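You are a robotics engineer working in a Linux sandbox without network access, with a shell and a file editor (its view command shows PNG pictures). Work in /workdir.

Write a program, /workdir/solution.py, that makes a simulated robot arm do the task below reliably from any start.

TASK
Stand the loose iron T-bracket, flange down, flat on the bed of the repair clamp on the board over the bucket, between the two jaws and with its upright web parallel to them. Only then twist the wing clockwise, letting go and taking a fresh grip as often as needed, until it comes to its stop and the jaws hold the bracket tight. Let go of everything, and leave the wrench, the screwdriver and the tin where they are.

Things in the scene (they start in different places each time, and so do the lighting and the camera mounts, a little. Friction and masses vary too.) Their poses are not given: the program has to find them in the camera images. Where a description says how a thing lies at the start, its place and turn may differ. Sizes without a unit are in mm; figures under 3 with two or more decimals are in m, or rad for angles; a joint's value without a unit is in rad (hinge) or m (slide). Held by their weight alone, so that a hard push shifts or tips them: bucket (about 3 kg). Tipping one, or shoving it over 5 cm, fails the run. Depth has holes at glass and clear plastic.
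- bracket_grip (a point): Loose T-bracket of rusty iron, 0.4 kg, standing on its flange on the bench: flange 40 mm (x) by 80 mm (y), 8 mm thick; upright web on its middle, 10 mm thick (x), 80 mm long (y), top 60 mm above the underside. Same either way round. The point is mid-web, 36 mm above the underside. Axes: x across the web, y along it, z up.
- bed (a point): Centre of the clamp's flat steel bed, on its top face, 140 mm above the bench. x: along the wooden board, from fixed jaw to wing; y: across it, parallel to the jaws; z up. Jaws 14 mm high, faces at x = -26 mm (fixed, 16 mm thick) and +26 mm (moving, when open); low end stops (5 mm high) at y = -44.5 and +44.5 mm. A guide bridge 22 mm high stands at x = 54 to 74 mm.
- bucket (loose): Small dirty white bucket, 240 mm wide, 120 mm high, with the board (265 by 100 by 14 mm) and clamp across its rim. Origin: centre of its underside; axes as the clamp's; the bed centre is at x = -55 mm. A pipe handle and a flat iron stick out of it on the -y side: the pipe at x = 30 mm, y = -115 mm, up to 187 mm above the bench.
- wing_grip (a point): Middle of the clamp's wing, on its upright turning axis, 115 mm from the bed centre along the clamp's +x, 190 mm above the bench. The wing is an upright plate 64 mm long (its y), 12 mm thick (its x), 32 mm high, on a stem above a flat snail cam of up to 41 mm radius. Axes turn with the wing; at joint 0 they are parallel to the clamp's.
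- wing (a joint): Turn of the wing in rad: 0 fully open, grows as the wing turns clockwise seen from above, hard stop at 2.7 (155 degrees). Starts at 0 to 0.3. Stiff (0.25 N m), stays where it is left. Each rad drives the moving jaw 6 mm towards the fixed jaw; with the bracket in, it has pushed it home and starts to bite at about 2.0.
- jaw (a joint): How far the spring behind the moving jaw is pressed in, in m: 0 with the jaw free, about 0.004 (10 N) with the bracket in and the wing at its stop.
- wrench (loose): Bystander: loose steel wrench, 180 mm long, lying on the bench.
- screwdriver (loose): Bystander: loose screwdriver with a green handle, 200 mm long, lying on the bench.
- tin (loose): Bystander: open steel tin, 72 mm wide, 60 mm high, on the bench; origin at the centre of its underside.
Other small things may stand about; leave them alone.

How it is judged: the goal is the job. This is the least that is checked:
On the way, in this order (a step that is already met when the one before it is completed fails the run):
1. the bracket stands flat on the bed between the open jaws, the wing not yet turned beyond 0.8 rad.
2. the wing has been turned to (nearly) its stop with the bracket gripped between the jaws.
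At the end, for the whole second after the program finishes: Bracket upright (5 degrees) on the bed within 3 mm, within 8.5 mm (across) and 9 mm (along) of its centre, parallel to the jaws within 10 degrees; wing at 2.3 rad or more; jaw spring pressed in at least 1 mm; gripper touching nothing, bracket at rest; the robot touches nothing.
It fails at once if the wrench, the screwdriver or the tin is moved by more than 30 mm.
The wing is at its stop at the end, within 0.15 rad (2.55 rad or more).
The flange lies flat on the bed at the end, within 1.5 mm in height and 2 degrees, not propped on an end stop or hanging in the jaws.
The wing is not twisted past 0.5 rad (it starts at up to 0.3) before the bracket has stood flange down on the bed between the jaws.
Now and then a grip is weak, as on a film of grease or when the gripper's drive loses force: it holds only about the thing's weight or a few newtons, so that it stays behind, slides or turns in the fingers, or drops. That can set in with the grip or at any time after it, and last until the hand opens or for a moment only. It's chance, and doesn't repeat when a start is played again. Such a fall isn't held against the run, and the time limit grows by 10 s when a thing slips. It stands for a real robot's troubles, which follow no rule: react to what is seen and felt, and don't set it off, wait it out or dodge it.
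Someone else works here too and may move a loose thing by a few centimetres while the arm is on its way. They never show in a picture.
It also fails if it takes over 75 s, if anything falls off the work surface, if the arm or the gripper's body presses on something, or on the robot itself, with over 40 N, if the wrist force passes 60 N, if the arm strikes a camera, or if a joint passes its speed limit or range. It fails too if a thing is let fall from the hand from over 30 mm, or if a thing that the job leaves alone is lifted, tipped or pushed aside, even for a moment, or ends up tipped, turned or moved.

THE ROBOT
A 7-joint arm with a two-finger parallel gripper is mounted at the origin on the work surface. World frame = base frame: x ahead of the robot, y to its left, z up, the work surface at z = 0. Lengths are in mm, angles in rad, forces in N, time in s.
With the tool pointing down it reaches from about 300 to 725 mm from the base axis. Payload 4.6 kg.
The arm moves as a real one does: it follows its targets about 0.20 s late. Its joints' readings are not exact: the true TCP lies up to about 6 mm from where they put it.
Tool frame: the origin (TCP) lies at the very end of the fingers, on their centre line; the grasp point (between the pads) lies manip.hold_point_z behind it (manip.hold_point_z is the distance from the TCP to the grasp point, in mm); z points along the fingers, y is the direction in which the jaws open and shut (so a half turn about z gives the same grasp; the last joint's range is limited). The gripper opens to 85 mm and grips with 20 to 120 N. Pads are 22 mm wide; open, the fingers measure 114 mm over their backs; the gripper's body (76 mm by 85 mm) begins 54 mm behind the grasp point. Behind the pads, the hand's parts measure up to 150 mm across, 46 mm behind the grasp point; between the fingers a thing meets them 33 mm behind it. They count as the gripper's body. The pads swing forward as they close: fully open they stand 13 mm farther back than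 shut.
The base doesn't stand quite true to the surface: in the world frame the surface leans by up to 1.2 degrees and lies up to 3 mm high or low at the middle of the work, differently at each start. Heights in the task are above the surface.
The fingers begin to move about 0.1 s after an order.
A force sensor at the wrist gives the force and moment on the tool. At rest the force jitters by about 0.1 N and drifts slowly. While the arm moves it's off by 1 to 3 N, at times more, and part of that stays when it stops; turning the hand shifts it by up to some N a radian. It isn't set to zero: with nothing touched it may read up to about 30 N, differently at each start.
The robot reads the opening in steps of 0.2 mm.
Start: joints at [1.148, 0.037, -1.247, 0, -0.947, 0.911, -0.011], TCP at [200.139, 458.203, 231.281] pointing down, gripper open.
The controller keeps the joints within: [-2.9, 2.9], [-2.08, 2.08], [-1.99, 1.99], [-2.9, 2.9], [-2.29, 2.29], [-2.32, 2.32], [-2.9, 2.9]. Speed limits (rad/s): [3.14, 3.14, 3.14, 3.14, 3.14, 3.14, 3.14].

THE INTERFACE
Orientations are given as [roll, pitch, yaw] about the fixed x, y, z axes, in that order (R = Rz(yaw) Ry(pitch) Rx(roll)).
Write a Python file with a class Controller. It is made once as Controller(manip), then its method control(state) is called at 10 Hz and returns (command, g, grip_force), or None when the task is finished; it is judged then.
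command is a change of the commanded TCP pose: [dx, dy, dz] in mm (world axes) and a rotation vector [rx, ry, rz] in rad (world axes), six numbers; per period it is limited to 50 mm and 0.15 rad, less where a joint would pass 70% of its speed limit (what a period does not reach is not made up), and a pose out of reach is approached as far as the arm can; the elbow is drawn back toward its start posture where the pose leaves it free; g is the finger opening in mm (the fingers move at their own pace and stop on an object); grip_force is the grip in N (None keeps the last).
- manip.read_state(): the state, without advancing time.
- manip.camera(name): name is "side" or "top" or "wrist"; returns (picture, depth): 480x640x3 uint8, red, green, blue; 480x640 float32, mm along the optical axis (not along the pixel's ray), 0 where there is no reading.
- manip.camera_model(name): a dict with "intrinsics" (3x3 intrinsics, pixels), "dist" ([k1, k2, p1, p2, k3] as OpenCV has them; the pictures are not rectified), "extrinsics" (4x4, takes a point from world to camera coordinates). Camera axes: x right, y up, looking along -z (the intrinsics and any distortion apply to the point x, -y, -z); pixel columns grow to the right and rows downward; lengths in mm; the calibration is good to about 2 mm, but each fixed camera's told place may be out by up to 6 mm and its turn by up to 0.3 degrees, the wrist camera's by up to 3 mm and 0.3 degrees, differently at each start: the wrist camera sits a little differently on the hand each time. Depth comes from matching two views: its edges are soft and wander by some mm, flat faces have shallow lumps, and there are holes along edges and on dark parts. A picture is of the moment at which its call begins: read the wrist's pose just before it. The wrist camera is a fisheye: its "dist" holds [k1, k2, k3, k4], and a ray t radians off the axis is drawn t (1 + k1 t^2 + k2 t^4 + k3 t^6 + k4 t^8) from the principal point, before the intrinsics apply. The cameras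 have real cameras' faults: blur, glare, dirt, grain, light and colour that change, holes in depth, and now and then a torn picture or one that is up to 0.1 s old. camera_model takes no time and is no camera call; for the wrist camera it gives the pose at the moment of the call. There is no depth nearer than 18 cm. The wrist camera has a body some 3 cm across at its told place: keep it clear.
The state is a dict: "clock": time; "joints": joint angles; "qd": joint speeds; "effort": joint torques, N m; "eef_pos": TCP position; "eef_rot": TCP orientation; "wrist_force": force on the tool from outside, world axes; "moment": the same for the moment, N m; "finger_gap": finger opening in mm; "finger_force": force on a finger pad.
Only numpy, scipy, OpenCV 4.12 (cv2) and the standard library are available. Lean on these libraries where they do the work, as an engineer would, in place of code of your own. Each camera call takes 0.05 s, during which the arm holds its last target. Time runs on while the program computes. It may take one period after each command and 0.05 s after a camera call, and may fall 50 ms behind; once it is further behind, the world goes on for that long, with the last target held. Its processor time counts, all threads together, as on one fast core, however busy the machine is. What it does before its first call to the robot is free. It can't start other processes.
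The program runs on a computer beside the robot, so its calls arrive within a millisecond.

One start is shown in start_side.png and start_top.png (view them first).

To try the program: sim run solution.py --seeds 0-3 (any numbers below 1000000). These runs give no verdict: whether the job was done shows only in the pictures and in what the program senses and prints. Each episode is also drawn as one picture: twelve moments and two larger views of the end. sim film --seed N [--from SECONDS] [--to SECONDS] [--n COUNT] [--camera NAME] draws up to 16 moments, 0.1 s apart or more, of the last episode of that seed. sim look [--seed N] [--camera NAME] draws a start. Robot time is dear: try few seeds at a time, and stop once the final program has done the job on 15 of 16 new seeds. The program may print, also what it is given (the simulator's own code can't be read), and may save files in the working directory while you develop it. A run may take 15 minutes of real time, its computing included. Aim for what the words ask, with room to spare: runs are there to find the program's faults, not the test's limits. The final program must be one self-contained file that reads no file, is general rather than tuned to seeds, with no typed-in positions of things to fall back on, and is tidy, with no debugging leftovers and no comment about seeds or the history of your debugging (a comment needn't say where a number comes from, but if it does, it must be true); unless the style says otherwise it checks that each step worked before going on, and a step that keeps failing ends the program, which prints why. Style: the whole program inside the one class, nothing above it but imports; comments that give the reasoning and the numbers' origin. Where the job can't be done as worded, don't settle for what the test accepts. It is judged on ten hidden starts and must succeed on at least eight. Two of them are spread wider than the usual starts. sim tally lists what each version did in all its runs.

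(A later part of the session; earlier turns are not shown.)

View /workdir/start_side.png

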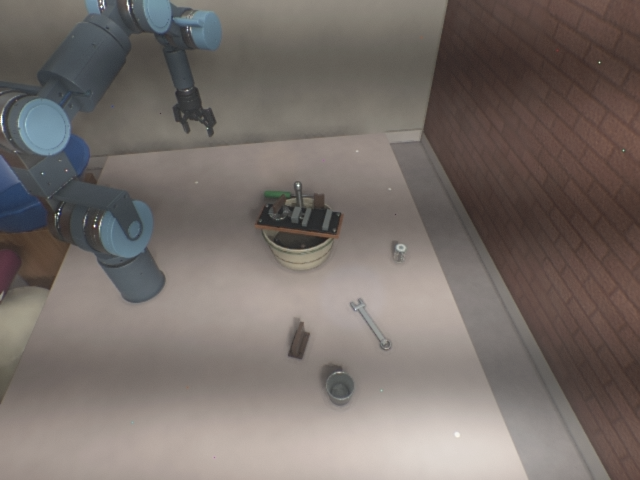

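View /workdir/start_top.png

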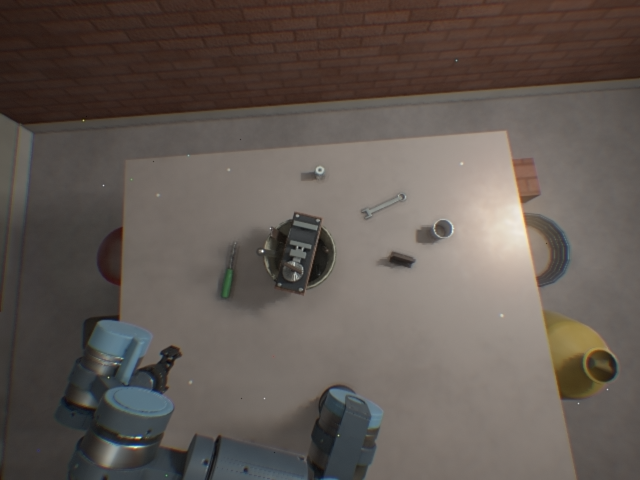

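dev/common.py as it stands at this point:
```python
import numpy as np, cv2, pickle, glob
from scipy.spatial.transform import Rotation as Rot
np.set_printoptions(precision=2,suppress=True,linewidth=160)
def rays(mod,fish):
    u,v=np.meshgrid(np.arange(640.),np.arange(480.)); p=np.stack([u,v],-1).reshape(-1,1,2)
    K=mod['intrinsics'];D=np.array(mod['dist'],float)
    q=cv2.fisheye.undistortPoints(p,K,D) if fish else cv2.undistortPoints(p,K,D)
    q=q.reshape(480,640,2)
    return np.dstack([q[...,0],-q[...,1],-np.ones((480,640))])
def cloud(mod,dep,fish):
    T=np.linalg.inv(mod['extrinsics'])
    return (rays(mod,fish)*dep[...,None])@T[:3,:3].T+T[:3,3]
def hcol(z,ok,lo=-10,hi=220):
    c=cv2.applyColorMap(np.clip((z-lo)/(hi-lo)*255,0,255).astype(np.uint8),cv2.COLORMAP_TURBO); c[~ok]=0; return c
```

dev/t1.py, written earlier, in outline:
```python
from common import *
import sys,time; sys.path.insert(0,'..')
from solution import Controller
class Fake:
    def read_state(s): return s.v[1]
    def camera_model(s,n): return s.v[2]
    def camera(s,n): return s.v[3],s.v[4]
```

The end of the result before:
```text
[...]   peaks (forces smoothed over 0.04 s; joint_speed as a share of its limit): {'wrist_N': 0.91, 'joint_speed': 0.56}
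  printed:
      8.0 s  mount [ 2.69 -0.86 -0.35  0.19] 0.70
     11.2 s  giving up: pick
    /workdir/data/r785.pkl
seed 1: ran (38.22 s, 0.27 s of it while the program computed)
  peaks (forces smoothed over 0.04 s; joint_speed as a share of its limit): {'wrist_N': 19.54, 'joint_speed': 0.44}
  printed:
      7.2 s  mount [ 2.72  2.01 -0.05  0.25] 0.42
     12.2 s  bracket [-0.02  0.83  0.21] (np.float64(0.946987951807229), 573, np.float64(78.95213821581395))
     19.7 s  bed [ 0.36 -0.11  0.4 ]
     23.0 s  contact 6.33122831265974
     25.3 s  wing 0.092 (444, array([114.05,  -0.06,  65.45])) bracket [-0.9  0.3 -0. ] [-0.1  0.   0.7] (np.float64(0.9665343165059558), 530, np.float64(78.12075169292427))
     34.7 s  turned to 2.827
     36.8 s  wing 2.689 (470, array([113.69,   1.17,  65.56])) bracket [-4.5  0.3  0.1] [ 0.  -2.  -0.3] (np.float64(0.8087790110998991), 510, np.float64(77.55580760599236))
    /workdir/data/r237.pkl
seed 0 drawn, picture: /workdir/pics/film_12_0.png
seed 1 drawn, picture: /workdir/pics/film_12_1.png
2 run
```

```bash
cd /workdir/dev; cat > lg.py <<'E'
from common import *
import sys
d=pickle.load(open('../data/r%s.pkl'%sys.argv[1],'rb')); a,b=map(float,sys.argv[2:4]); k=int(sys.argv[4]) if len(sys.argv)>4 else 1
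L=[s for s in d['log'] if a<=s['clock']<=b]
for s in L[::k]:
    print('%.1f'%s['clock'],s['eef_pos'],s['eef_pos']-s['cmd'],'yaw %.3f %.3f'%(s['cyaw'],s['eef_rot'][2]),'F',s['wrist_force']-L[0]['wrist_force'],'M',s['moment']-L[0]['moment'],'g %.0f %.1f %.1f'%(s['g'],s['finger_gap'],s['finger_force']))
E
python3 lg.py 237 12.5 16.5; echo; python3 lg.py 237 20.5 24; echo; python3 lg.py 237 26 36
cat > t2.py <<'E'
from t1 import *
d=pickle.load(open('../data/r785.pkl','rb')); m=Fake(); c=Controller(m); c.bed=d['bed']; c.mount=d['mount']
o=[]
for v in d['views'][-2:]:
    m.v=v; b,p=c.scan(); print(c.find_bracket(b,p),c.dbg3); P=cloud(v[2],v[4],1); o.append(np.hstack([v[3][...,::-1],hcol(P[...,2],v[4]>0,-10,70)]))
d=pickle.load(open('../data/r237.pkl','rb'))
for v in d['views']:print(v[0],v[1]['clock'])
cv2.imwrite('../pics/a.png',np.vstack(o))
cv2.imwrite('../pics/b.png',np.hstack([cv2.resize(np.vstack([v[3][130:370,220:420,::-1],hcol(v[4],v[4]>0,170,300)[130:370,220:420]]),None,fx=2,fy=2) for v in d['views'][-6:-1]]))
E
python3 t2.py
```

View /workdir/pics/a.png

View /workdir/pics/b.png

View /workdir/pics/film_12_1.png

```text
12.5 [ 474.64 -333.88   88.81] [ 1.35 -0.53 20.02] yaw -0.756 -0.751 F [0. 0. 0.] M [0. 0. 0.] g 50 50.0 0.0
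12.6 [ 473.91 -333.52   78.63] [ 0.83 -0.26 14.79] yaw -0.757 -0.753 F [ 0.4   0.22 -0.94] M [ 0. -0.  0.] g 50 50.0 0.0
12.7 [ 473.29 -333.22   70.27] [ 0.31  0.04 10.79] yaw -0.757 -0.755 F [ 0.14 -0.23 -0.35] M [-0.01 -0.   -0.01] g 50 50.0 0.0
12.8 [ 473.13 -333.2    64.38] [0.26 0.06 9.26] yaw -0.757 -0.756 F [ 0.63 -0.24 -1.12] M [-0.01  0.01 -0.  ] g 50 50.0 0.0
12.9 [ 473.06 -333.22   59.48] [0.3  0.03 8.72] yaw -0.757 -0.757 F [ 1.34  0.12 -1.06] M [0. 0. 0.] g 50 50.0 0.0
13.0 [ 472.96 -333.22   54.91] [0.3  0.02 8.51] yaw -0.757 -0.757 F [ 0.45 -0.74 -0.71] M [-0.01 -0.01 -0.  ] g 50 50.0 0.0
13.1 [ 472.86 -333.2    50.45] [0.31 0.04 8.41] yaw -0.757 -0.757 F [ 0.29  0.21 -1.  ] M [-0.01 -0.    0.  ] g 50 50.0 0.0
13.2 [ 472.74 -333.18   46.03] [0.29 0.05 8.36] yaw -0.757 -0.757 F [ 0.3  -0.21 -0.66] M [-0. -0. -0.] g 50 50.0 0.0
13.3 [ 472.64 -333.18   41.64] [0.3  0.05 8.33] yaw -0.757 -0.757 F [ 0.71  0.4  -0.88] M [-0. -0. -0.] g 50 50.0 0.0
13.4 [ 472.53 -333.17   37.26] [0.29 0.05 8.31] yaw -0.757 -0.757 F [ 0.43 -0.34 -1.12] M [0. 0. 0.] g 50 50.0 0.0
13.5 [ 472.42 -333.15   32.89] [0.29 0.06 8.3 ] yaw -0.757 -0.757 F [ 0.1  -0.09 -1.03] M [-0.   -0.01 -0.  ] g 50 50.0 0.0
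13.6 [ 472.32 -333.13   28.52] [0.29 0.07 8.3 ] yaw -0.757 -0.757 F [ 0.37 -0.51 -1.2 ] M [-0.01  0.01 -0.01] g 50 50.0 0.0
13.7 [ 472.22 -333.12   24.16] [0.3  0.07 8.3 ] yaw -0.757 -0.757 F [ 0.32 -0.28 -1.73] M [-0.  0. -0.] g 50 50.0 0.0
13.8 [ 472.1  -333.08   19.97] [0.18 0.11 4.11] yaw -0.757 -0.757 F [ 0.65 -0.52 -1.52] M [-0.01  0.01  0.  ] g 50 50.0 0.0
13.9 [ 471.95 -333.01   17.51] [0.03 0.18 1.65] yaw -0.757 -0.757 F [ 0.51 -0.03 -1.3 ] M [ 0.01  0.01 -0.01] g 50 50.0 0.0
14.0 [ 472.   -333.07   16.63] [0.08 0.12 0.77] yaw -0.757 -0.757 F [ 0.54 -0.13 -1.17] M [ 0.01  0.01 -0.  ] g 50 50.0 0.0
14.1 [ 472.05 -333.1    16.31] [0.13 0.09 0.45] yaw -0.757 -0.757 F [ 0.18  0.09 -1.08] M [ 0. -0. -0.] g 0 50.0 0.0
14.2 [ 472.08 -333.14   16.18] [0.16 0.06 0.32] yaw -0.757 -0.757 F [ 0.54  0.   -1.23] M [-0.  0. -0.] g 0 36.7 0.0
14.3 [ 472.11 -333.17   16.12] [0.19 0.02 0.26] yaw -0.757 -0.757 F [ 0.53 -0.08 -1.16] M [0.   0.01 0.01] g 0 21.7 0.0
14.4 [ 472.18 -333.22   16.11] [ 0.26 -0.03  0.25] yaw -0.757 -0.757 F [ 0.94 -1.36 16.32] M [-0.28 -0.02  0.  ] g 0 9.6 41.6
14.5 [ 472.19 -333.22   16.13] [ 0.27 -0.03  0.27] yaw -0.757 -0.757 F [ 0.02  0.44 10.83] M [ 0.07  0.11 -0.  ] g 0 9.6 40.8
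14.7 [ 472.19 -333.22   16.13] [ 0.19 -0.02 -3.39] yaw -0.757 -0.757 F [-0.1   0.13  9.19] M [ 0.08  0.13 -0.01] g 0 9.6 40.7
14.8 [ 471.92 -333.04   16.6 ] [ -0.3    0.17 -11.76] yaw -0.757 -0.757 F [ 0.74 -0.45 -6.89] M [-0.02 -0.01  0.01] g 0 9.6 38.8
14.8 [ 471.45 -332.71   21.6 ] [ -0.99   0.51 -15.59] yaw -0.757 -0.757 F [ 0.13  0.09 -5.6 ] M [ 0.02  0.03 -0.  ] g 0 9.6 38.8
14.9 [ 472.06 -333.17   29.55] [ -0.46   0.06 -11.31] yaw -0.757 -0.758 F [ 0.02 -0.65 -5.97] M [0.01 0.   0.01] g 0 9.6 38.8
15.1 [ 472.49 -333.49   35.93] [-0.03 -0.26 -4.92] yaw -0.757 -0.758 F [ 0.27  0.08 -5.29] M [ 0. -0.  0.] g 0 9.6 38.8
15.2 [ 472.53 -333.51   39.03] [ 0.   -0.28 -1.82] yaw -0.757 -0.758 F [ 0.28 -0.54 -5.78] M [ 0. -0.  0.] g 0 9.6 38.8
15.2 [ 472.4  -333.44   40.14] [-0.13 -0.21 -0.71] yaw -0.757 -0.758 F [ 0.36 -0.02 -6.13] M [ 0.    0.01 -0.01] g 0 9.6 38.8
15.4 [ 472.37 -333.31   40.89] [-0.15 -0.07 -4.95] yaw -0.757 -0.758 F [ 0.68 -0.15 -6.25] M [ 0.01  0.   -0.  ] g 0 9.6 38.8
15.5 [ 472.28 -333.12   43.55] [ -0.24   0.11 -16.76] yaw -0.757 -0.758 F [ 0.61 -0.18 -7.04] M [0.   0.01 0.01] g 0 9.6 38.8
15.6 [ 472.29 -333.04   52.04] [ -0.24   0.19 -30.79] yaw -0.757 -0.758 F [-0.12 -0.38 -7.29] M [ 0.01  0.01 -0.  ] g 0 9.6 38.8
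15.7 [ 472.54 -333.2    68.03] [  0.02   0.03 -43.19] yaw -0.757 -0.758 F [-0.07 -1.07 -7.98] M [0.01 0.   0.  ] g 0 9.6 38.8
15.8 [ 472.98 -333.46   90.73] [  0.46  -0.23 -51.97] yaw -0.757 -0.758 F [ 0.63 -0.12 -7.81] M [0.01 0.   0.01] g 0 9.6 38.8
15.9 [ 473.33 -333.66  118.14] [  0.8   -0.43 -56.02] yaw -0.757 -0.758 F [ 0.59 -0.36 -7.35] M [ 0.01  0.   -0.01] g 0 9.6 38.8
16.0 [ 473.61 -333.81  148.  ] [  1.09  -0.57 -54.55] yaw -0.757 -0.758 F [ 1.11 -1.39 -5.4 ] M [ 0.01 -0.   -0.  ] g 0 9.6 38.8
16.1 [ 473.73 -333.85  177.4 ] [  1.21  -0.62 -47.68] yaw -0.757 -0.758 F [-0.75 -0.97 -6.16] M [ 0.01  0.   -0.01] g 0 9.6 38.8
16.2 [ 473.7  -333.75  203.69] [  1.18  -0.51 -35.87] yaw -0.757 -0.758 F [-0.73  0.4  -5.03] M [0.01 0.02 0.  ] g 0 9.6 38.8
16.3 [ 473.67 -333.62  224.36] [  1.14  -0.39 -20.18] yaw -0.757 -0.758 F [ 0.4   0.73 -4.5 ] M [-0.01  0.01 -0.  ] g 0 9.6 38.8
16.4 [ 473.44 -333.35  236.8 ] [ 0.5  -1.63 -7.73] yaw -0.750 -0.757 F [ 0.41 -0.   -4.62] M [-0.    0.02  0.  ] g 0 9.6 38.8
16.5 [ 473.32 -332.28  241.86] [-0.87 -5.11 -2.67] yaw -0.728 -0.753 F [ 0.14 -0.62 -5.55] M [-0.03  0.01 -0.01] g 0 9.6 38.8

20.6 [623.77 221.66 177.21] [0.13 0.16 3.03] yaw 1.933 1.933 F [0. 0. 0.] M [0. 0. 0.] g 0 9.6 38.9
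20.6 [623.86 221.7  175.65] [0.23 0.21 1.47] yaw 1.933 1.933 F [0.01 0.05 0.11] M [-0.   -0.    0.01] g 0 9.6 38.9
20.8 [623.87 221.71 175.02] [0.23 0.22 0.84] yaw 1.933 1.933 F [-0.   -0.06  0.29] M [ 0.01 -0.02 -0.01] g 0 9.6 38.9
20.9 [623.83 221.7  174.6 ] [0.22 0.22 1.58] yaw 1.933 1.933 F [ 0.01 -0.42  0.43] M [-0.   -0.01  0.  ] g 0 9.6 38.9
21.0 [623.79 221.69 173.94] [0.22 0.21 2.09] yaw 1.933 1.933 F [-0.    0.2   0.58] M [ 0.    0.   -0.01] g 0 9.6 38.9
21.1 [623.71 221.67 172.9 ] [0.16 0.19 2.22] yaw 1.933 1.933 F [0.07 0.02 0.4 ] M [ 0.   -0.01 -0.  ] g 0 9.6 38.9
21.2 [623.66 221.65 171.8 ] [0.14 0.18 2.29] yaw 1.933 1.933 F [0.08 0.33 0.16] M [ 0.   -0.   -0.01] g 0 9.6 38.9
21.3 [623.64 221.65 170.68] [0.14 0.19 2.33] yaw 1.933 1.933 F [0.08 0.17 0.41] M [ 0.   -0.01 -0.  ] g 0 9.6 38.9
21.4 [623.6  221.63 169.51] [0.13 0.18 2.33] yaw 1.933 1.933 F [-0.06  0.12  0.4 ] M [-0.01  0.   -0.  ] g 0 9.6 38.9
21.5 [623.56 221.62 168.33] [0.13 0.17 2.32] yaw 1.933 1.933 F [-0.29  0.11  0.46] M [ 0.01 -0.01 -0.  ] g 0 9.6 38.9
21.6 [623.53 221.64 167.19] [0.12 0.19 2.34] yaw 1.933 1.933 F [-0.27 -0.07  0.3 ] M [-0. -0. -0.] g 0 9.6 38.9
21.7 [623.5  221.61 166.03] [0.12 0.18 2.34] yaw 1.933 1.933 F [0.06 0.03 0.65] M [ 0.   -0.01  0.01] g 0 9.6 38.9
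21.8 [623.48 221.63 164.84] [0.12 0.2  2.32] yaw 1.933 1.933 F [0.16 0.3  0.67] M [ 0.01 -0.   -0.  ] g 0 9.6 38.9
21.9 [623.42 221.62 163.66] [0.09 0.2  2.31] yaw 1.933 1.933 F [-0.1   0.15  0.57] M [-0.   -0.01 -0.01] g 0 9.6 38.9
22.0 [623.42 221.6  162.53] [0.12 0.19 2.35] yaw 1.933 1.933 F [-0.02  0.04  0.34] M [-0.   -0.01 -0.  ] g 0 9.6 38.9
22.1 [623.39 221.6  161.36] [0.12 0.19 2.34] yaw 1.933 1.933 F [0.19 0.32 0.46] M [ 0.   -0.01 -0.  ] g 0 9.6 38.9
22.2 [623.35 221.59 160.17] [0.11 0.19 2.32] yaw 1.933 1.933 F [0.07 0.04 0.69] M [ 0.   -0.01  0.  ] g 0 9.6 38.9
22.3 [623.33 221.6  159.03] [0.12 0.21 2.34] yaw 1.933 1.933 F [0.26 0.18 0.56] M [ 0.   -0.01 -0.  ] g 0 9.6 38.9
22.4 [623.31 221.59 157.86] [0.12 0.2  2.34] yaw 1.933 1.933 F [-0.14  0.4   0.44] M [ 0.01 -0.01 -0.  ] g 0 9.6 38.9
22.5 [623.28 221.58 156.69] [0.12 0.2  2.34] yaw 1.933 1.933 F [-0.22  0.07  0.59] M [-0.   -0.01 -0.01] g 0 9.6 38.9
22.6 [623.24 221.55 155.52] [0.11 0.18 2.33] yaw 1.933 1.933 F [0.03 0.48 0.72] M [ 0.01 -0.01 -0.01] g 0 9.6 38.9
22.7 [623.21 221.56 154.34] [0.11 0.19 2.32] yaw 1.933 1.933 F [-0.12 -0.22  0.48] M [ 0.01 -0.01 -0.  ] g 0 9.6 38.9
22.8 [623.21 221.55 153.19] [0.13 0.18 2.34] yaw 1.933 1.933 F [-0.1   0.36  0.46] M [0.01 0.   0.  ] g 0 9.6 38.9
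22.9 [623.31 221.6  152.51] [0.26 0.25 2.82] yaw 1.933 1.933 F [-1.79 -0.35 12.86] M [-0.09  0.44 -0.  ] g 0 9.6 40.7
23.0 [623.64 221.71 152.47] [ 0.53  0.33 -0.05] yaw 1.933 1.933 F [-2.45 -0.75 16.38] M [-0.17  0.66 -0.01] g 0 9.6 41.2
23.1 [623.64 221.71 152.49] [ 0.52  0.34 -0.02] yaw 1.933 1.933 F [-0.69 -0.11 13.04] M [-0.05  0.31 -0.  ] g 0 9.6 41.0
23.2 [623.53 221.68 152.54] [0.42 0.31 0.02] yaw 1.933 1.933 F [0.74 0.54 3.69] M [ 0.06 -0.06 -0.01] g 0 9.6 39.4
23.3 [623.38 221.61 152.51] [ 0.26  0.24 -0.01] yaw 1.933 1.933 F [0.58 0.53 2.85] M [ 0.05 -0.05 -0.01] g 45 9.6 39.2
23.4 [623.31 221.59 152.7 ] [0.2  0.21 0.19] yaw 1.933 1.933 F [0.21 0.06 5.04] M [-0.   -0.02 -0.  ] g 45 22.8 0.0
23.5 [623.31 221.59 152.75] [0.2  0.22 0.24] yaw 1.933 1.933 F [-0.09  0.23  5.04] M [ 0.01 -0.01 -0.01] g 45 37.8 0.0
23.6 [623.26 221.56 152.71] [0.14 0.18 0.19] yaw 1.933 1.933 F [0.19 0.15 5.04] M [ 0.01 -0.   -0.  ] g 45 45.0 0.0
23.7 [623.24 221.5  152.7 ] [0.13 0.13 0.19] yaw 1.933 1.933 F [0.13 0.33 4.79] M [-0.   -0.01 -0.01] g 45 45.0 0.0
23.8 [623.21 221.5  152.87] [-0.03  0.1  -4.67] yaw 1.933 1.933 F [0.26 0.12 4.78] M [ 0.01 -0.01 -0.01] g 45 45.0 0.0
23.9 [623.13 221.47 155.38] [ -0.44  -0.   -15.88] yaw 1.933 1.933 F [ 0.   -0.01  4.58] M [-0.   -0.01  0.  ] g 45 45.0 0.0
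24.0 [623.27 221.51 163.37] [ -0.75  -0.07 -26.63] yaw 1.933 1.933 F [0.5  1.36 4.14] M [-0.   -0.01 -0.01] g 45 45.0 0.0

26.0 [545.08 171.08 239.98] [24.61 -8.82 17.67] yaw 1.844 1.873 F [0. 0. 0.] M [0. 0. 0.] g 45 45.0 0.0
26.1 [532.15 175.43 230.84] [15.39 -5.72 11.2 ] yaw 1.839 1.858 F [ 1.43 -0.01 -0.41] M [ 0.01  0.02 -0.01] g 45 45.0 0.0
26.2 [523.57 178.2  224.73] [ 6.81 -2.96  5.09] yaw 1.839 1.848 F [ 0.7  -0.11 -0.8 ] M [ 0.01  0.02 -0.01] g 45 45.0 0.0
26.3 [519.58 179.7  221.79] [ 2.83 -1.45  2.15] yaw 1.839 1.843 F [ 0.67 -0.63 -0.47] M [-0.    0.01 -0.01] g 45 45.0 0.0
26.4 [518.07 180.46 220.6 ] [ 1.32 -0.69  0.96] yaw 1.839 1.840 F [ 0.74 -0.52 -0.48] M [-0.01 -0.   -0.  ] g 45 45.0 0.0
26.5 [517.45 180.81 220.11] [ 0.69 -0.34  0.47] yaw 1.839 1.840 F [ 0.7  -0.46 -0.59] M [-0.02  0.   -0.02] g 45 45.0 0.0
26.6 [517.19 180.99 219.73] [ 0.54 -0.15  4.59] yaw 1.839 1.839 F [ 0.71 -0.42 -0.19] M [-0.01 -0.   -0.01] g 45 45.0 0.0
26.7 [517.06 181.14 217.69] [0.53 0.02 7.04] yaw 1.839 1.839 F [ 0.36 -0.57 -0.13] M [-0.01 -0.01  0.  ] g 45 45.0 0.0
26.8 [516.84 181.16 214.08] [0.41 0.06 7.93] yaw 1.839 1.839 F [ 0.22 -0.86  0.14] M [-0.01 -0.   -0.01] g 45 45.0 0.0
26.9 [516.63 181.19 209.91] [0.31 0.11 8.26] yaw 1.839 1.839 F [ 0.39 -0.14  0.62] M [ 0.01 -0.01 -0.01] g 45 45.0 0.0
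27.0 [516.45 181.15 205.53] [0.24 0.09 8.38] yaw 1.839 1.839 F [ 0.86 -0.51  0.26] M [-0.   -0.01 -0.01] g 45 45.0 0.0
27.1 [516.23 181.12 201.09] [0.12 0.08 8.44] yaw 1.839 1.839 F [ 0.43 -0.75 -0.26] M [ 0.   -0.01 -0.  ] g 45 45.0 0.0
27.2 [515.96 181.06 196.58] [-0.03  0.04  8.43] yaw 1.839 1.839 F [ 0.78 -0.55  0.01] M [-0.   -0.01 -0.  ] g 45 45.0 0.0
27.3 [515.74 180.99 192.08] [-0.14 -0.01  8.43] yaw 1.839 1.839 F [ 0.62 -0.53 -0.14] M [-0.    0.   -0.01] g 45 45.0 0.0
27.4 [515.85 181.08 187.63] [0.08 0.1  8.48] yaw 1.839 1.839 F [ 0.83 -0.23 -0.09] M [ 0.   -0.01 -0.01] g 45 45.0 0.0
27.5 [515.83 181.08 183.16] [0.17 0.12 8.5 ] yaw 1.839 1.839 F [ 0.45 -0.69  0.2 ] M [ 0.   -0.01 -0.01] g 45 45.0 0.0
27.6 [515.75 181.08 178.89] [0.09 0.12 4.24] yaw 1.839 1.839 F [ 1.04 -0.42 -0.48] M [-0.01 -0.   -0.01] g 45 45.0 0.0
27.7 [515.67 181.06 176.44] [0.   0.1  1.78] yaw 1.839 1.839 F [ 0.83 -0.62 -0.31] M [ 0.   -0.02 -0.01] g 45 45.0 0.0
27.8 [515.74 181.08 175.49] [0.07 0.12 0.84] yaw 1.839 1.839 F [ 0.58 -0.54 -0.48] M [-0.   -0.01 -0.01] g 45 45.0 0.0
27.9 [515.82 181.12 175.19] [0.15 0.16 0.53] yaw 1.839 1.839 F [ 0.71 -0.56 -0.37] M [-0.01 -0.01 -0.01] g 0 45.0 0.0
28.0 [515.91 181.14 175.08] [0.25 0.18 0.43] yaw 1.839 1.839 F [ 0.65 -0.53 -0.19] M [ 0.   -0.01 -0.01] g 0 31.8 0.0
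28.1 [515.91 181.15 175.07] [0.24 0.19 0.41] yaw 1.839 1.839 F [-4.69 -1.91  1.36] M [-0.3   1.04  0.  ] g 0 16.8 4.0
28.2 [516.18 181.29 175.46] [0.51 0.33 0.8 ] yaw 1.839 1.839 F [-1.82 -1.09 10.05] M [-0.12  0.34  0.18] g 0 10.9 78.2
28.3 [516.2  181.28 175.47] [0.53 0.32 0.81] yaw 1.839 1.839 F [-1.79 -1.14  9.47] M [-0.12  0.35  0.19] g 0 10.9 78.1
28.4 [516.21 181.28 175.46] [0.54 0.32 0.81] yaw 1.824 1.839 F [-1.76 -1.18  9.29] M [-0.13  0.34  0.22] g 0 10.9 78.1
28.5 [516.21 181.29 175.47] [0.54 0.33 0.81] yaw 1.794 1.832 F [-1.45 -1.22  9.71] M [-0.14  0.31  0.26] g 0 10.9 78.2
28.6 [516.2  181.29 175.46] [0.54 0.33 0.81] yaw 1.749 1.813 F [-1.63 -1.75 10.88] M [-0.15  0.3   0.25] g 0 10.9 78.3
28.7 [516.23 181.3  175.46] [0.56 0.34 0.8 ] yaw 1.689 1.780 F [-1.83 -1.87 11.87] M [-0.19  0.29  0.25] g 0 10.9 78.6
28.8 [516.23 181.28 175.44] [0.56 0.32 0.79] yaw 1.619 1.734 F [-1.53 -1.39 13.82] M [-0.24  0.28  0.24] g 0 10.9 78.9
28.9 [516.24 181.3  175.43] [0.57 0.34 0.78] yaw 1.549 1.675 F [-1.42 -2.32 14.94] M [-0.32  0.26  0.24] g 0 10.9 79.1
29.0 [516.27 181.31 175.45] [0.6  0.35 0.79] yaw 1.479 1.610 F [-0.79 -2.34 15.29] M [-0.39  0.21  0.23] g 0 11.1 79.2
29.1 [516.28 181.3  175.44] [0.61 0.34 0.78] yaw 1.409 1.542 F [-0.98 -3.15 14.14] M [-0.51  0.18  0.22] g 0 11.1 79.2
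29.2 [516.31 181.32 175.45] [0.64 0.36 0.79] yaw 1.339 1.472 F [-1.14 -3.7  14.48] M [-0.62  0.11  0.21] g 0 11.1 79.1
29.3 [516.31 181.31 175.43] [0.64 0.35 0.77] yaw 1.269 1.402 F [-0.87 -4.58 14.06] M [-0.76  0.06  0.2 ] g 0 11.1 79.1
29.4 [516.32 181.29 175.44] [0.66 0.33 0.79] yaw 1.199 1.333 F [-0.36 -4.4  14.07] M [-0.89 -0.    0.19] g 0 11.1 79.0
29.5 [516.36 181.32 175.45] [0.69 0.36 0.79] yaw 1.129 1.263 F [-0.11 -5.52 13.59] M [-1.04 -0.07  0.17] g 0 11.1 79.0
29.6 [516.35 181.33 175.42] [0.68 0.37 0.77] yaw 1.059 1.193 F [ 0.55 -4.84 14.01] M [-0.87 -0.01  0.17] g 0 11.1 79.0
29.7 [516.37 181.31 175.44] [0.71 0.35 0.78] yaw 0.989 1.123 F [ 0.64 -5.51 13.4 ] M [-1.04 -0.08  0.16] g 0 11.1 78.9
29.8 [516.39 181.35 175.45] [0.72 0.39 0.79] yaw 0.919 1.053 F [-0.35 -4.87 13.37] M [-0.89 -0.04  0.14] g 0 11.1 78.9
29.9 [516.41 181.33 175.44] [0.74 0.37 0.79] yaw 0.849 0.983 F [ 0.34 -5.73 13.38] M [-1.04 -0.09  0.14] g 0 11.1 78.9
30.0 [516.42 181.34 175.43] [0.76 0.38 0.78] yaw 0.779 0.913 F [ 0.69 -4.59 13.03] M [-0.92 -0.06  0.13] g 0 11.1 78.8
30.1 [516.43 181.32 175.44] [0.76 0.36 0.78] yaw 0.709 0.843 F [ 0.2  -5.25 13.05] M [-1.08 -0.11  0.13] g 0 11.1 78.8
30.2 [516.42 181.33 175.45] [0.75 0.37 0.8 ] yaw 0.639 0.772 F [-0.2  -4.63 12.7 ] M [-0.92 -0.06  0.12] g 0 11.1 78.7
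30.3 [516.45 181.34 175.44] [0.78 0.38 0.78] yaw 0.569 0.703 F [ 0.86 -5.42 13.28] M [-1.12 -0.12  0.11] g 0 11.1 78.7
30.4 [516.43 181.35 175.44] [0.77 0.39 0.78] yaw 0.499 0.632 F [ 0.71 -4.64 12.35] M [-1.01 -0.1   0.11] g 0 11.1 78.6
30.5 [516.45 181.34 175.46] [0.78 0.38 0.8 ] yaw 0.429 0.562 F [ 1.02 -6.32 12.46] M [-1.21 -0.15  0.12] g 0 11.1 78.6
30.6 [516.42 181.33 175.45] [0.75 0.37 0.79] yaw 0.359 0.492 F [ 0.93 -5.16 12.5 ] M [-1.05 -0.09  0.11] g 0 11.1 78.5
30.7 [516.44 181.33 175.45] [0.77 0.37 0.8 ] yaw 0.289 0.422 F [-0.   -4.49 11.93] M [-0.93 -0.07  0.11] g 0 11.1 78.5
30.8 [516.44 181.34 175.46] [0.77 0.38 0.81] yaw 0.219 0.352 F [ 0.44 -6.14 12.64] M [-1.13 -0.13  0.11] g 0 11.1 78.4
30.9 [516.44 181.31 175.46] [0.77 0.35 0.81] yaw 0.149 0.282 F [ 0.47 -5.6  12.07] M [-1.1  -0.1   0.11] g 0 11.1 78.3
31.0 [516.45 181.29 175.46] [0.78 0.33 0.81] yaw 0.079 0.212 F [ 0.7  -6.   11.44] M [-1.12 -0.11  0.12] g 0 11.1 78.3
31.1 [516.43 181.28 175.45] [0.76 0.32 0.79] yaw 0.009 0.142 F [ 1.25 -5.4  10.59] M [-1.13 -0.11  0.12] g 0 11.1 78.2
31.2 [516.43 181.33 175.47] [0.76 0.37 0.81] yaw -0.061 0.072 F [ 0.55 -3.92 10.95] M [-0.96 -0.05  0.13] g 0 11.1 78.2
31.3 [516.39 181.34 175.46] [0.72 0.38 0.8 ] yaw -0.131 0.002 F [ 0.48 -4.22 10.7 ] M [-0.96 -0.04  0.13] g 0 11.1 78.1
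31.4 [516.37 181.35 175.45] [0.7  0.39 0.8 ] yaw -0.201 -0.068 F [-0.06 -4.36 10.79] M [-0.94 -0.02  0.13] g 0 11.1 78.0
31.5 [516.34 181.37 175.46] [0.68 0.4  0.81] yaw -0.271 -0.138 F [-0.11 -4.04 10.49] M [-0.91 -0.    0.15] g 0 11.1 78.0
31.6 [516.34 181.38 175.47] [0.67 0.42 0.81] yaw -0.338 -0.208 F [ 0.18 -4.    9.01] M [-0.88  0.01  0.16] g 0 11.1 77.9
31.7 [516.32 181.38 175.48] [0.65 0.42 0.82] yaw -0.395 -0.276 F [-0.74 -4.53 10.14] M [-0.89  0.06  0.17] g 0 11.1 78.0
31.8 [516.31 181.41 175.47] [0.64 0.45 0.81] yaw -0.443 -0.339 F [-0.3  -4.15 10.26] M [-0.87  0.08  0.19] g 0 11.1 78.0
31.9 [516.27 181.39 175.46] [0.6  0.43 0.81] yaw -0.485 -0.394 F [-0.25 -4.36  9.9 ] M [-0.86  0.12  0.2 ] g 0 11.1 78.0
32.0 [516.27 181.4  175.46] [0.6  0.43 0.8 ] yaw -0.520 -0.442 F [-0.57 -4.21 10.17] M [-0.86  0.13  0.21] g 0 11.1 78.0
32.1 [516.25 181.42 175.47] [0.58 0.46 0.82] yaw -0.549 -0.483 F [-0.64 -3.91  9.78] M [-0.86  0.13  0.21] g 0 11.1 78.1
32.2 [516.25 181.4  175.46] [0.58 0.44 0.81] yaw -0.575 -0.518 F [-0.64 -4.17 10.22] M [-0.84  0.14  0.21] g 0 11.1 78.1
32.3 [516.24 181.41 175.47] [0.57 0.45 0.82] yaw -0.596 -0.548 F [-0.56 -3.98 10.32] M [-0.84  0.16  0.22] g 0 11.1 78.1
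32.4 [516.23 181.42 175.45] [0.56 0.46 0.8 ] yaw -0.615 -0.574 F [-0.49 -3.9   9.86] M [-0.82  0.15  0.22] g 0 11.1 78.1
32.5 [516.23 181.41 175.47] [0.57 0.45 0.81] yaw -0.630 -0.595 F [-0.61 -3.96 10.17] M [-0.82  0.15  0.22] g 0 11.1 78.1
32.6 [516.22 181.4  175.46] [0.55 0.44 0.8 ] yaw -0.643 -0.614 F [-0.39 -4.25  9.94] M [-0.84  0.13  0.22] g 0 11.1 78.1
32.7 [516.21 181.39 175.45] [0.54 0.43 0.8 ] yaw -0.655 -0.629 F [-0.56 -4.11 10.41] M [-0.85  0.12  0.23] g 0 11.1 78.1
32.8 [516.2  181.4  175.45] [0.54 0.44 0.8 ] yaw -0.667 -0.643 F [-0.43 -3.92 10.41] M [-0.86  0.11  0.24] g 0 11.1 78.1
32.9 [516.19 181.39 175.46] [0.53 0.43 0.8 ] yaw -0.679 -0.656 F [-0.37 -3.37 10.26] M [-0.77  0.13  0.23] g 0 11.1 78.1
33.0 [516.21 181.38 175.48] [0.55 0.42 0.82] yaw -0.691 -0.668 F [-1.   -3.69 10.79] M [-0.8   0.17  0.26] g 0 11.1 78.1
33.1 [516.19 181.39 175.46] [0.53 0.43 0.8 ] yaw -0.703 -0.680 F [-0.93 -3.87 10.34] M [-0.81  0.18  0.24] g 0 11.1 78.1
33.2 [516.2  181.38 175.45] [0.53 0.42 0.79] yaw -0.715 -0.692 F [-0.59 -4.13 10.53] M [-0.82  0.17  0.25] g 0 11.1 78.1
33.3 [516.2  181.38 175.47] [0.53 0.42 0.81] yaw -0.727 -0.704 F [-0.41 -3.95 10.66] M [-0.83  0.17  0.26] g 0 11.1 78.1
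33.4 [516.2  181.39 175.47] [0.53 0.42 0.81] yaw -0.739 -0.716 F [-0.94 -4.12 10.17] M [-0.84  0.17  0.26] g 0 11.1 78.1
33.5 [516.21 181.37 175.47] [0.54 0.41 0.81] yaw -0.751 -0.728 F [-0.72 -4.07 10.58] M [-0.84  0.16  0.27] g 0 11.1 78.1
33.6 [516.2  181.37 175.46] [0.53 0.41 0.81] yaw -0.763 -0.740 F [-0.91 -4.1  10.35] M [-0.84  0.17  0.27] g 0 11.1 78.1
33.7 [516.19 181.37 175.47] [0.52 0.41 0.81] yaw -0.775 -0.752 F [-0.69 -3.78 10.63] M [-0.86  0.17  0.27] g 0 11.1 78.1
33.8 [516.19 181.38 175.45] [0.52 0.42 0.79] yaw -0.787 -0.764 F [-0.47 -4.23 10.48] M [-0.86  0.17  0.28] g 0 11.1 78.1
33.9 [516.2  181.38 175.48] [0.53 0.42 0.82] yaw -0.799 -0.776 F [-0.88 -3.73 10.57] M [-0.78  0.21  0.27] g 0 11.1 78.1
34.0 [516.18 181.39 175.47] [0.51 0.43 0.81] yaw -0.811 -0.788 F [-1.35 -2.26 10.66] M [-0.41  0.34  0.41] g 0 11.1 78.5
34.1 [516.1  181.64 175.47] [0.44 0.68 0.81] yaw -0.823 -0.799 F [-2.7   1.86 10.2 ] M [0.26 0.53 0.54] g 0 11.1 78.8
34.2 [516.05 181.79 175.46] [0.39 0.83 0.8 ] yaw -0.835 -0.811 F [-2.8   2.   10.25] M [0.34 0.53 0.51] g 0 10.9 78.8
34.3 [516.04 181.83 175.47] [0.37 0.87 0.81] yaw -0.847 -0.823 F [-2.86  2.12 10.44] M [0.36 0.54 0.51] g 0 10.9 78.7
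34.4 [516.06 181.86 175.48] [0.39 0.9  0.82] yaw -0.859 -0.835 F [-2.82  2.18  9.99] M [0.36 0.59 0.52] g 0 10.9 78.7
34.5 [516.07 181.88 175.46] [0.4  0.92 0.81] yaw -0.871 -0.847 F [-2.18  2.38 10.37] M [0.38 0.56 0.51] g 0 10.9 78.7
34.6 [516.08 181.89 175.47] [0.41 0.93 0.81] yaw -0.883 -0.859 F [-2.43  2.44 10.36] M [0.38 0.56 0.51] g 0 10.9 78.7
34.7 [516.08 181.88 175.46] [0.41 0.92 0.8 ] yaw -0.895 -0.871 F [-2.52  2.32 10.41] M [0.39 0.54 0.52] g 0 10.9 78.7
34.8 [516.09 181.89 175.47] [0.42 0.93 0.81] yaw -0.865 -0.881 F [-2.16  1.89 10.23] M [0.34 0.5  0.44] g 0 10.9 78.5
34.9 [516.1  181.87 175.47] [0.43 0.91 0.81] yaw -0.865 -0.877 F [-2.03  1.77 10.02] M [0.3  0.49 0.21] g 45 10.9 78.0
35.0 [516.16 181.88 175.35] [0.49 0.92 0.7 ] yaw -0.865 -0.871 F [-1.63 -1.1   0.03] M [ 0.2   0.04 -0.04] g 45 24.3 0.0
35.1 [515.85 181.78 175.02] [0.18 0.82 0.37] yaw -0.865 -0.868 F [-1.66 -0.55  0.17] M [ 0.2   0.05 -0.03] g 45 39.3 0.0
35.2 [515.69 181.73 174.83] [0.03 0.77 0.17] yaw -0.865 -0.866 F [-1.67 -0.6  -0.13] M [ 0.21  0.04 -0.04] g 45 45.0 0.0
35.3 [515.57 181.66 174.71] [-0.09  0.7   0.05] yaw -0.865 -0.866 F [-1.74 -0.32 -0.09] M [ 0.2   0.04 -0.04] g 45 45.0 0.0
35.4 [515.6  181.48 174.7 ] [-0.19  0.5  -4.73] yaw -0.865 -0.865 F [-1.87 -0.36 -0.42] M [ 0.2   0.05 -0.05] g 45 45.0 0.0
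35.5 [515.73 181.46 177.07] [ -0.35   0.43 -14.86] yaw -0.865 -0.865 F [-1.3  -1.27 -0.47] M [ 0.21  0.05 -0.03] g 45 45.0 0.0
35.6 [515.88 181.38 184.51] [ -0.58   0.27 -22.86] yaw -0.865 -0.865 F [-1.86 -0.85 -0.29] M [ 0.2   0.04 -0.03] g 45 45.0 0.0
35.7 [516.41 181.37 196.33] [ -0.35   0.21 -23.54] yaw -0.865 -0.865 F [-1.43 -1.24  0.75] M [ 0.21  0.05 -0.02] g 45 45.0 0.0
35.8 [516.95 181.43 208.89] [  0.08   0.25 -15.75] yaw -0.865 -0.865 F [-1.39 -0.12  0.18] M [ 0.2   0.05 -0.03] g 45 45.0 0.0
35.9 [517.33 181.49 218.04] [-1.21 -3.67 -9.85] yaw -0.865 -0.865 F [-2.01 -0.07  0.62] M [ 0.2   0.05 -0.04] g 85 45.0 0.0
36.0 [517.63 182.86 223.87] [ -5.47 -13.18 -12.91] yaw -0.865 -0.866 F [-2.41 -1.37 -0.17] M [ 0.17  0.07 -0.03] g 85 58.2 0.0
[[   0.92   -0.39    0.01  488.84]
 [   0.39    0.92   -0.01 -118.78]
 [  -0.      0.01    1.     -2.1 ]
 [   0.      0.      0.      1.  ]] (np.float64(0.9479048697621744), 485, np.float64(78.40824826626115))
None (np.float64(0.9479048697621744), 485, np.float64(78.40824826626115))
top 0.0
top 0.1167
side 0.1667
wrist 3.2167
wrist 7.15
wrist 11.2
wrist 12.15
wrist 14.5
wrist 15.25
wrist 19.7
wrist 20.75
wrist 25.3
wrist 36.8
```

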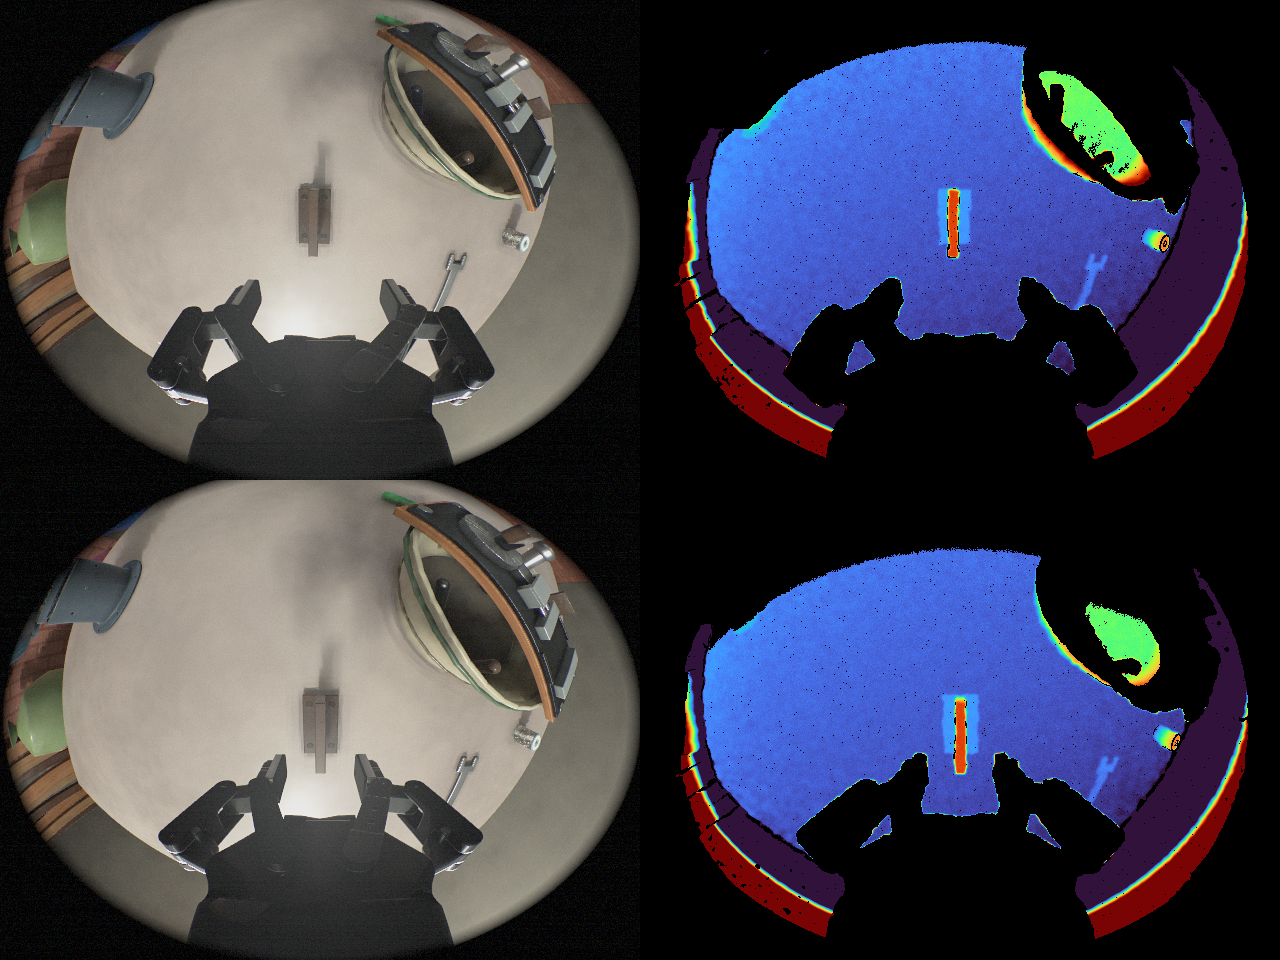

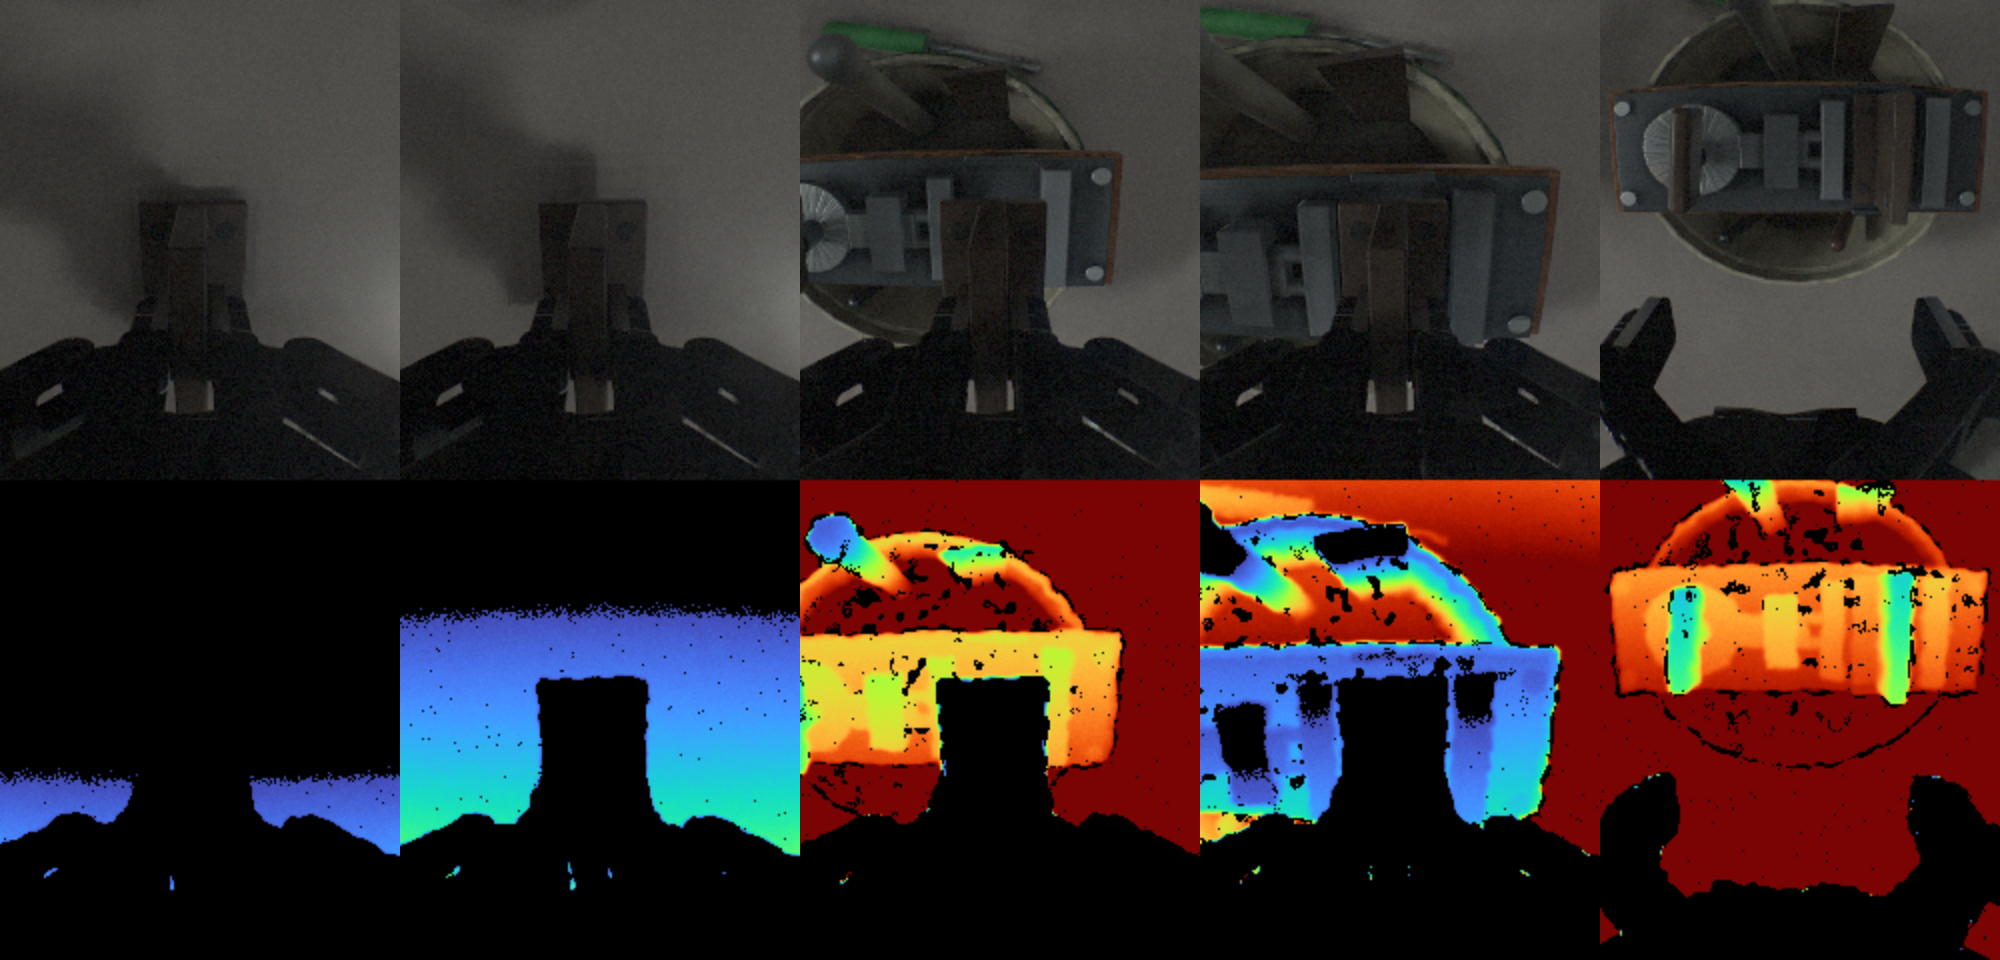

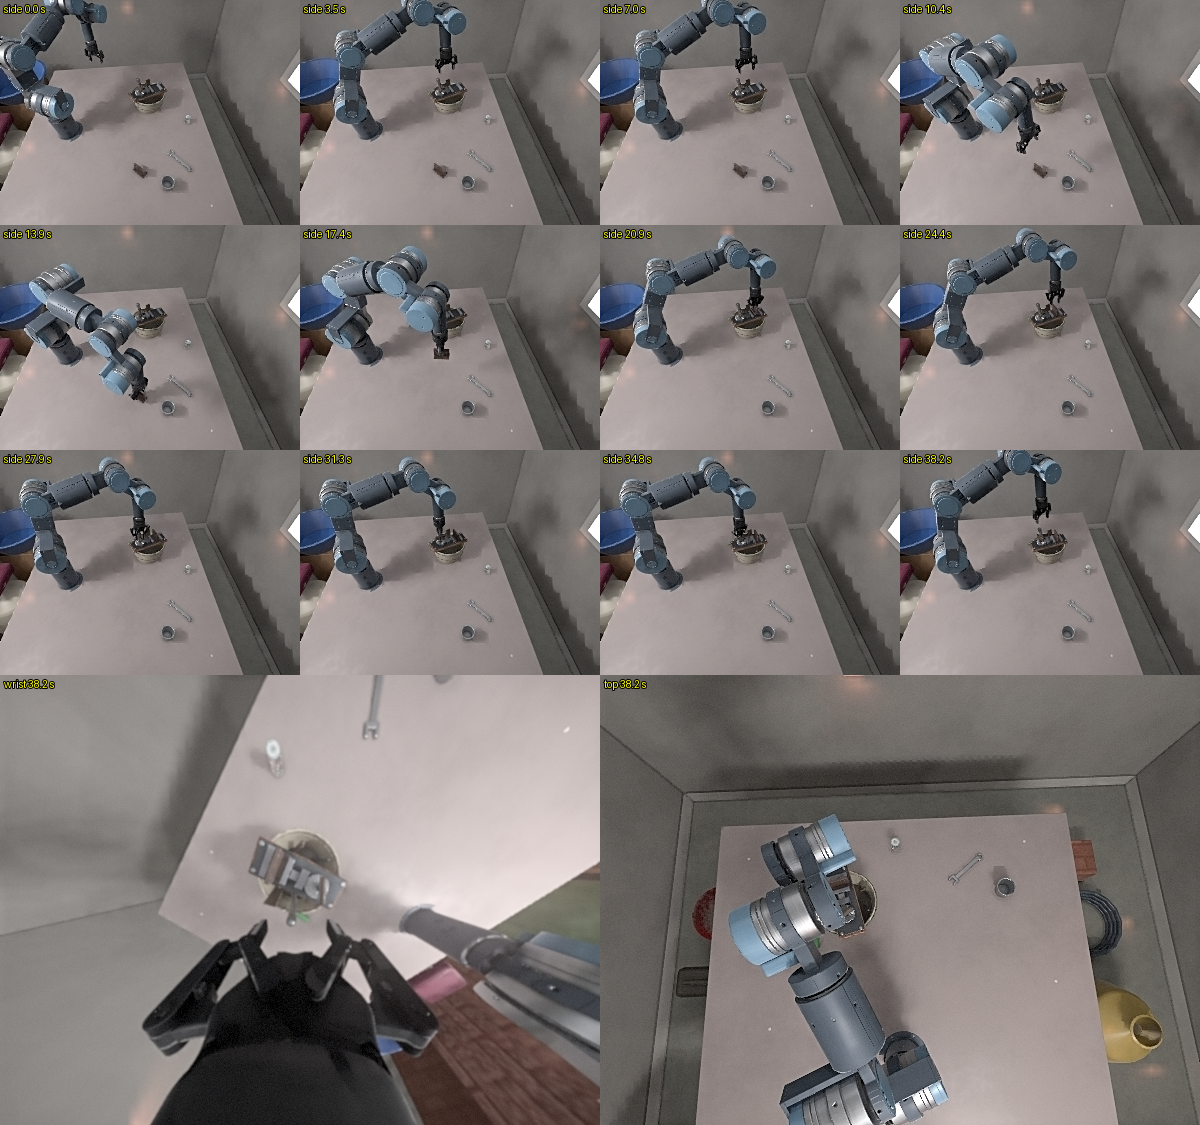

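```bash
cd /workdir/dev; cat > t2.py <<'E'
from t1 import *
d=pickle.load(open('../data/r785.pkl','rb')); m=Fake(); c=Controller(m); c.bed=d['bed']; c.mount=d['mount']
for v in d['views'][-2:]:
    m.v=v; b,p=c.scan(); print(b)
    for blob in c.blobs(p[(p[:,2]>5)&c.off_bucket(b,p)],3.0): print(len(blob),blob.mean(0),cv2.minAreaRect(np.float32(blob[:,:2]))[1],np.percentile(blob[:,2],97))
d=pickle.load(open('../data/r237.pkl','rb')); c.bed=d['bed']; c.mount=d['mount']
for i in (4,-4,-2,-1):
    m.v=d['views'][i]; b,p=c.scan(); T=c.find_clamp(b,p); print(T[:3,3],np.degrees(c.heading(T[:3,0])),c.dbg)
E
python3 t2.py
```

```text
[[ 1.    0.    0.01  0.  ]
 [ 0.    1.   -0.01  0.  ]
 [-0.01  0.01  1.    3.53]
 [ 0.    0.    0.    1.  ]]
1766 [ 488.6  -116.46   26.69] (41.51446533203125, 105.21275329589844) 60.51150319905478
436 [ 737.15 -131.88    7.64] (60.379940032958984, 115.65689086914062) 15.65524876373154
383 [815.21  -0.49  30.97] (76.69962310791016, 42.72444534301758) 54.68131412127738
[[ 1.    0.    0.01  0.  ]
 [ 0.    1.   -0.01  0.  ]
 [-0.01  0.01  1.    3.35]
 [ 0.    0.    0.    1.  ]]
2369 [ 489.2  -118.59   26.1 ] (182.06765747070312, 115.98753356933594) 60.50202138404198
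45 [ 579.59 -232.98   12.75] (65.58069610595703, 28.08014678955078) 34.43956403422579
370 [ 732.74 -122.12    7.52] (37.22303009033203, 99.68722534179688) 8.727409987989077
226 [809.76  -1.74  21.1 ] (39.15863800048828, 30.383819580078125) 37.6003598012911
[622.62 221.11 131.78] -159.26599914751645 [np.float64(0.954995499549955)]
[622.2 221.1 132.2] -159.24008647692517 [np.float64(0.9505461165048543)]
[622.26 221.39 131.89] -159.32036224376276 [np.float64(0.9419291338582677)]
[626.7  211.82 131.92] -164.70796258398852 [np.float64(0.9420152091254753)]
```

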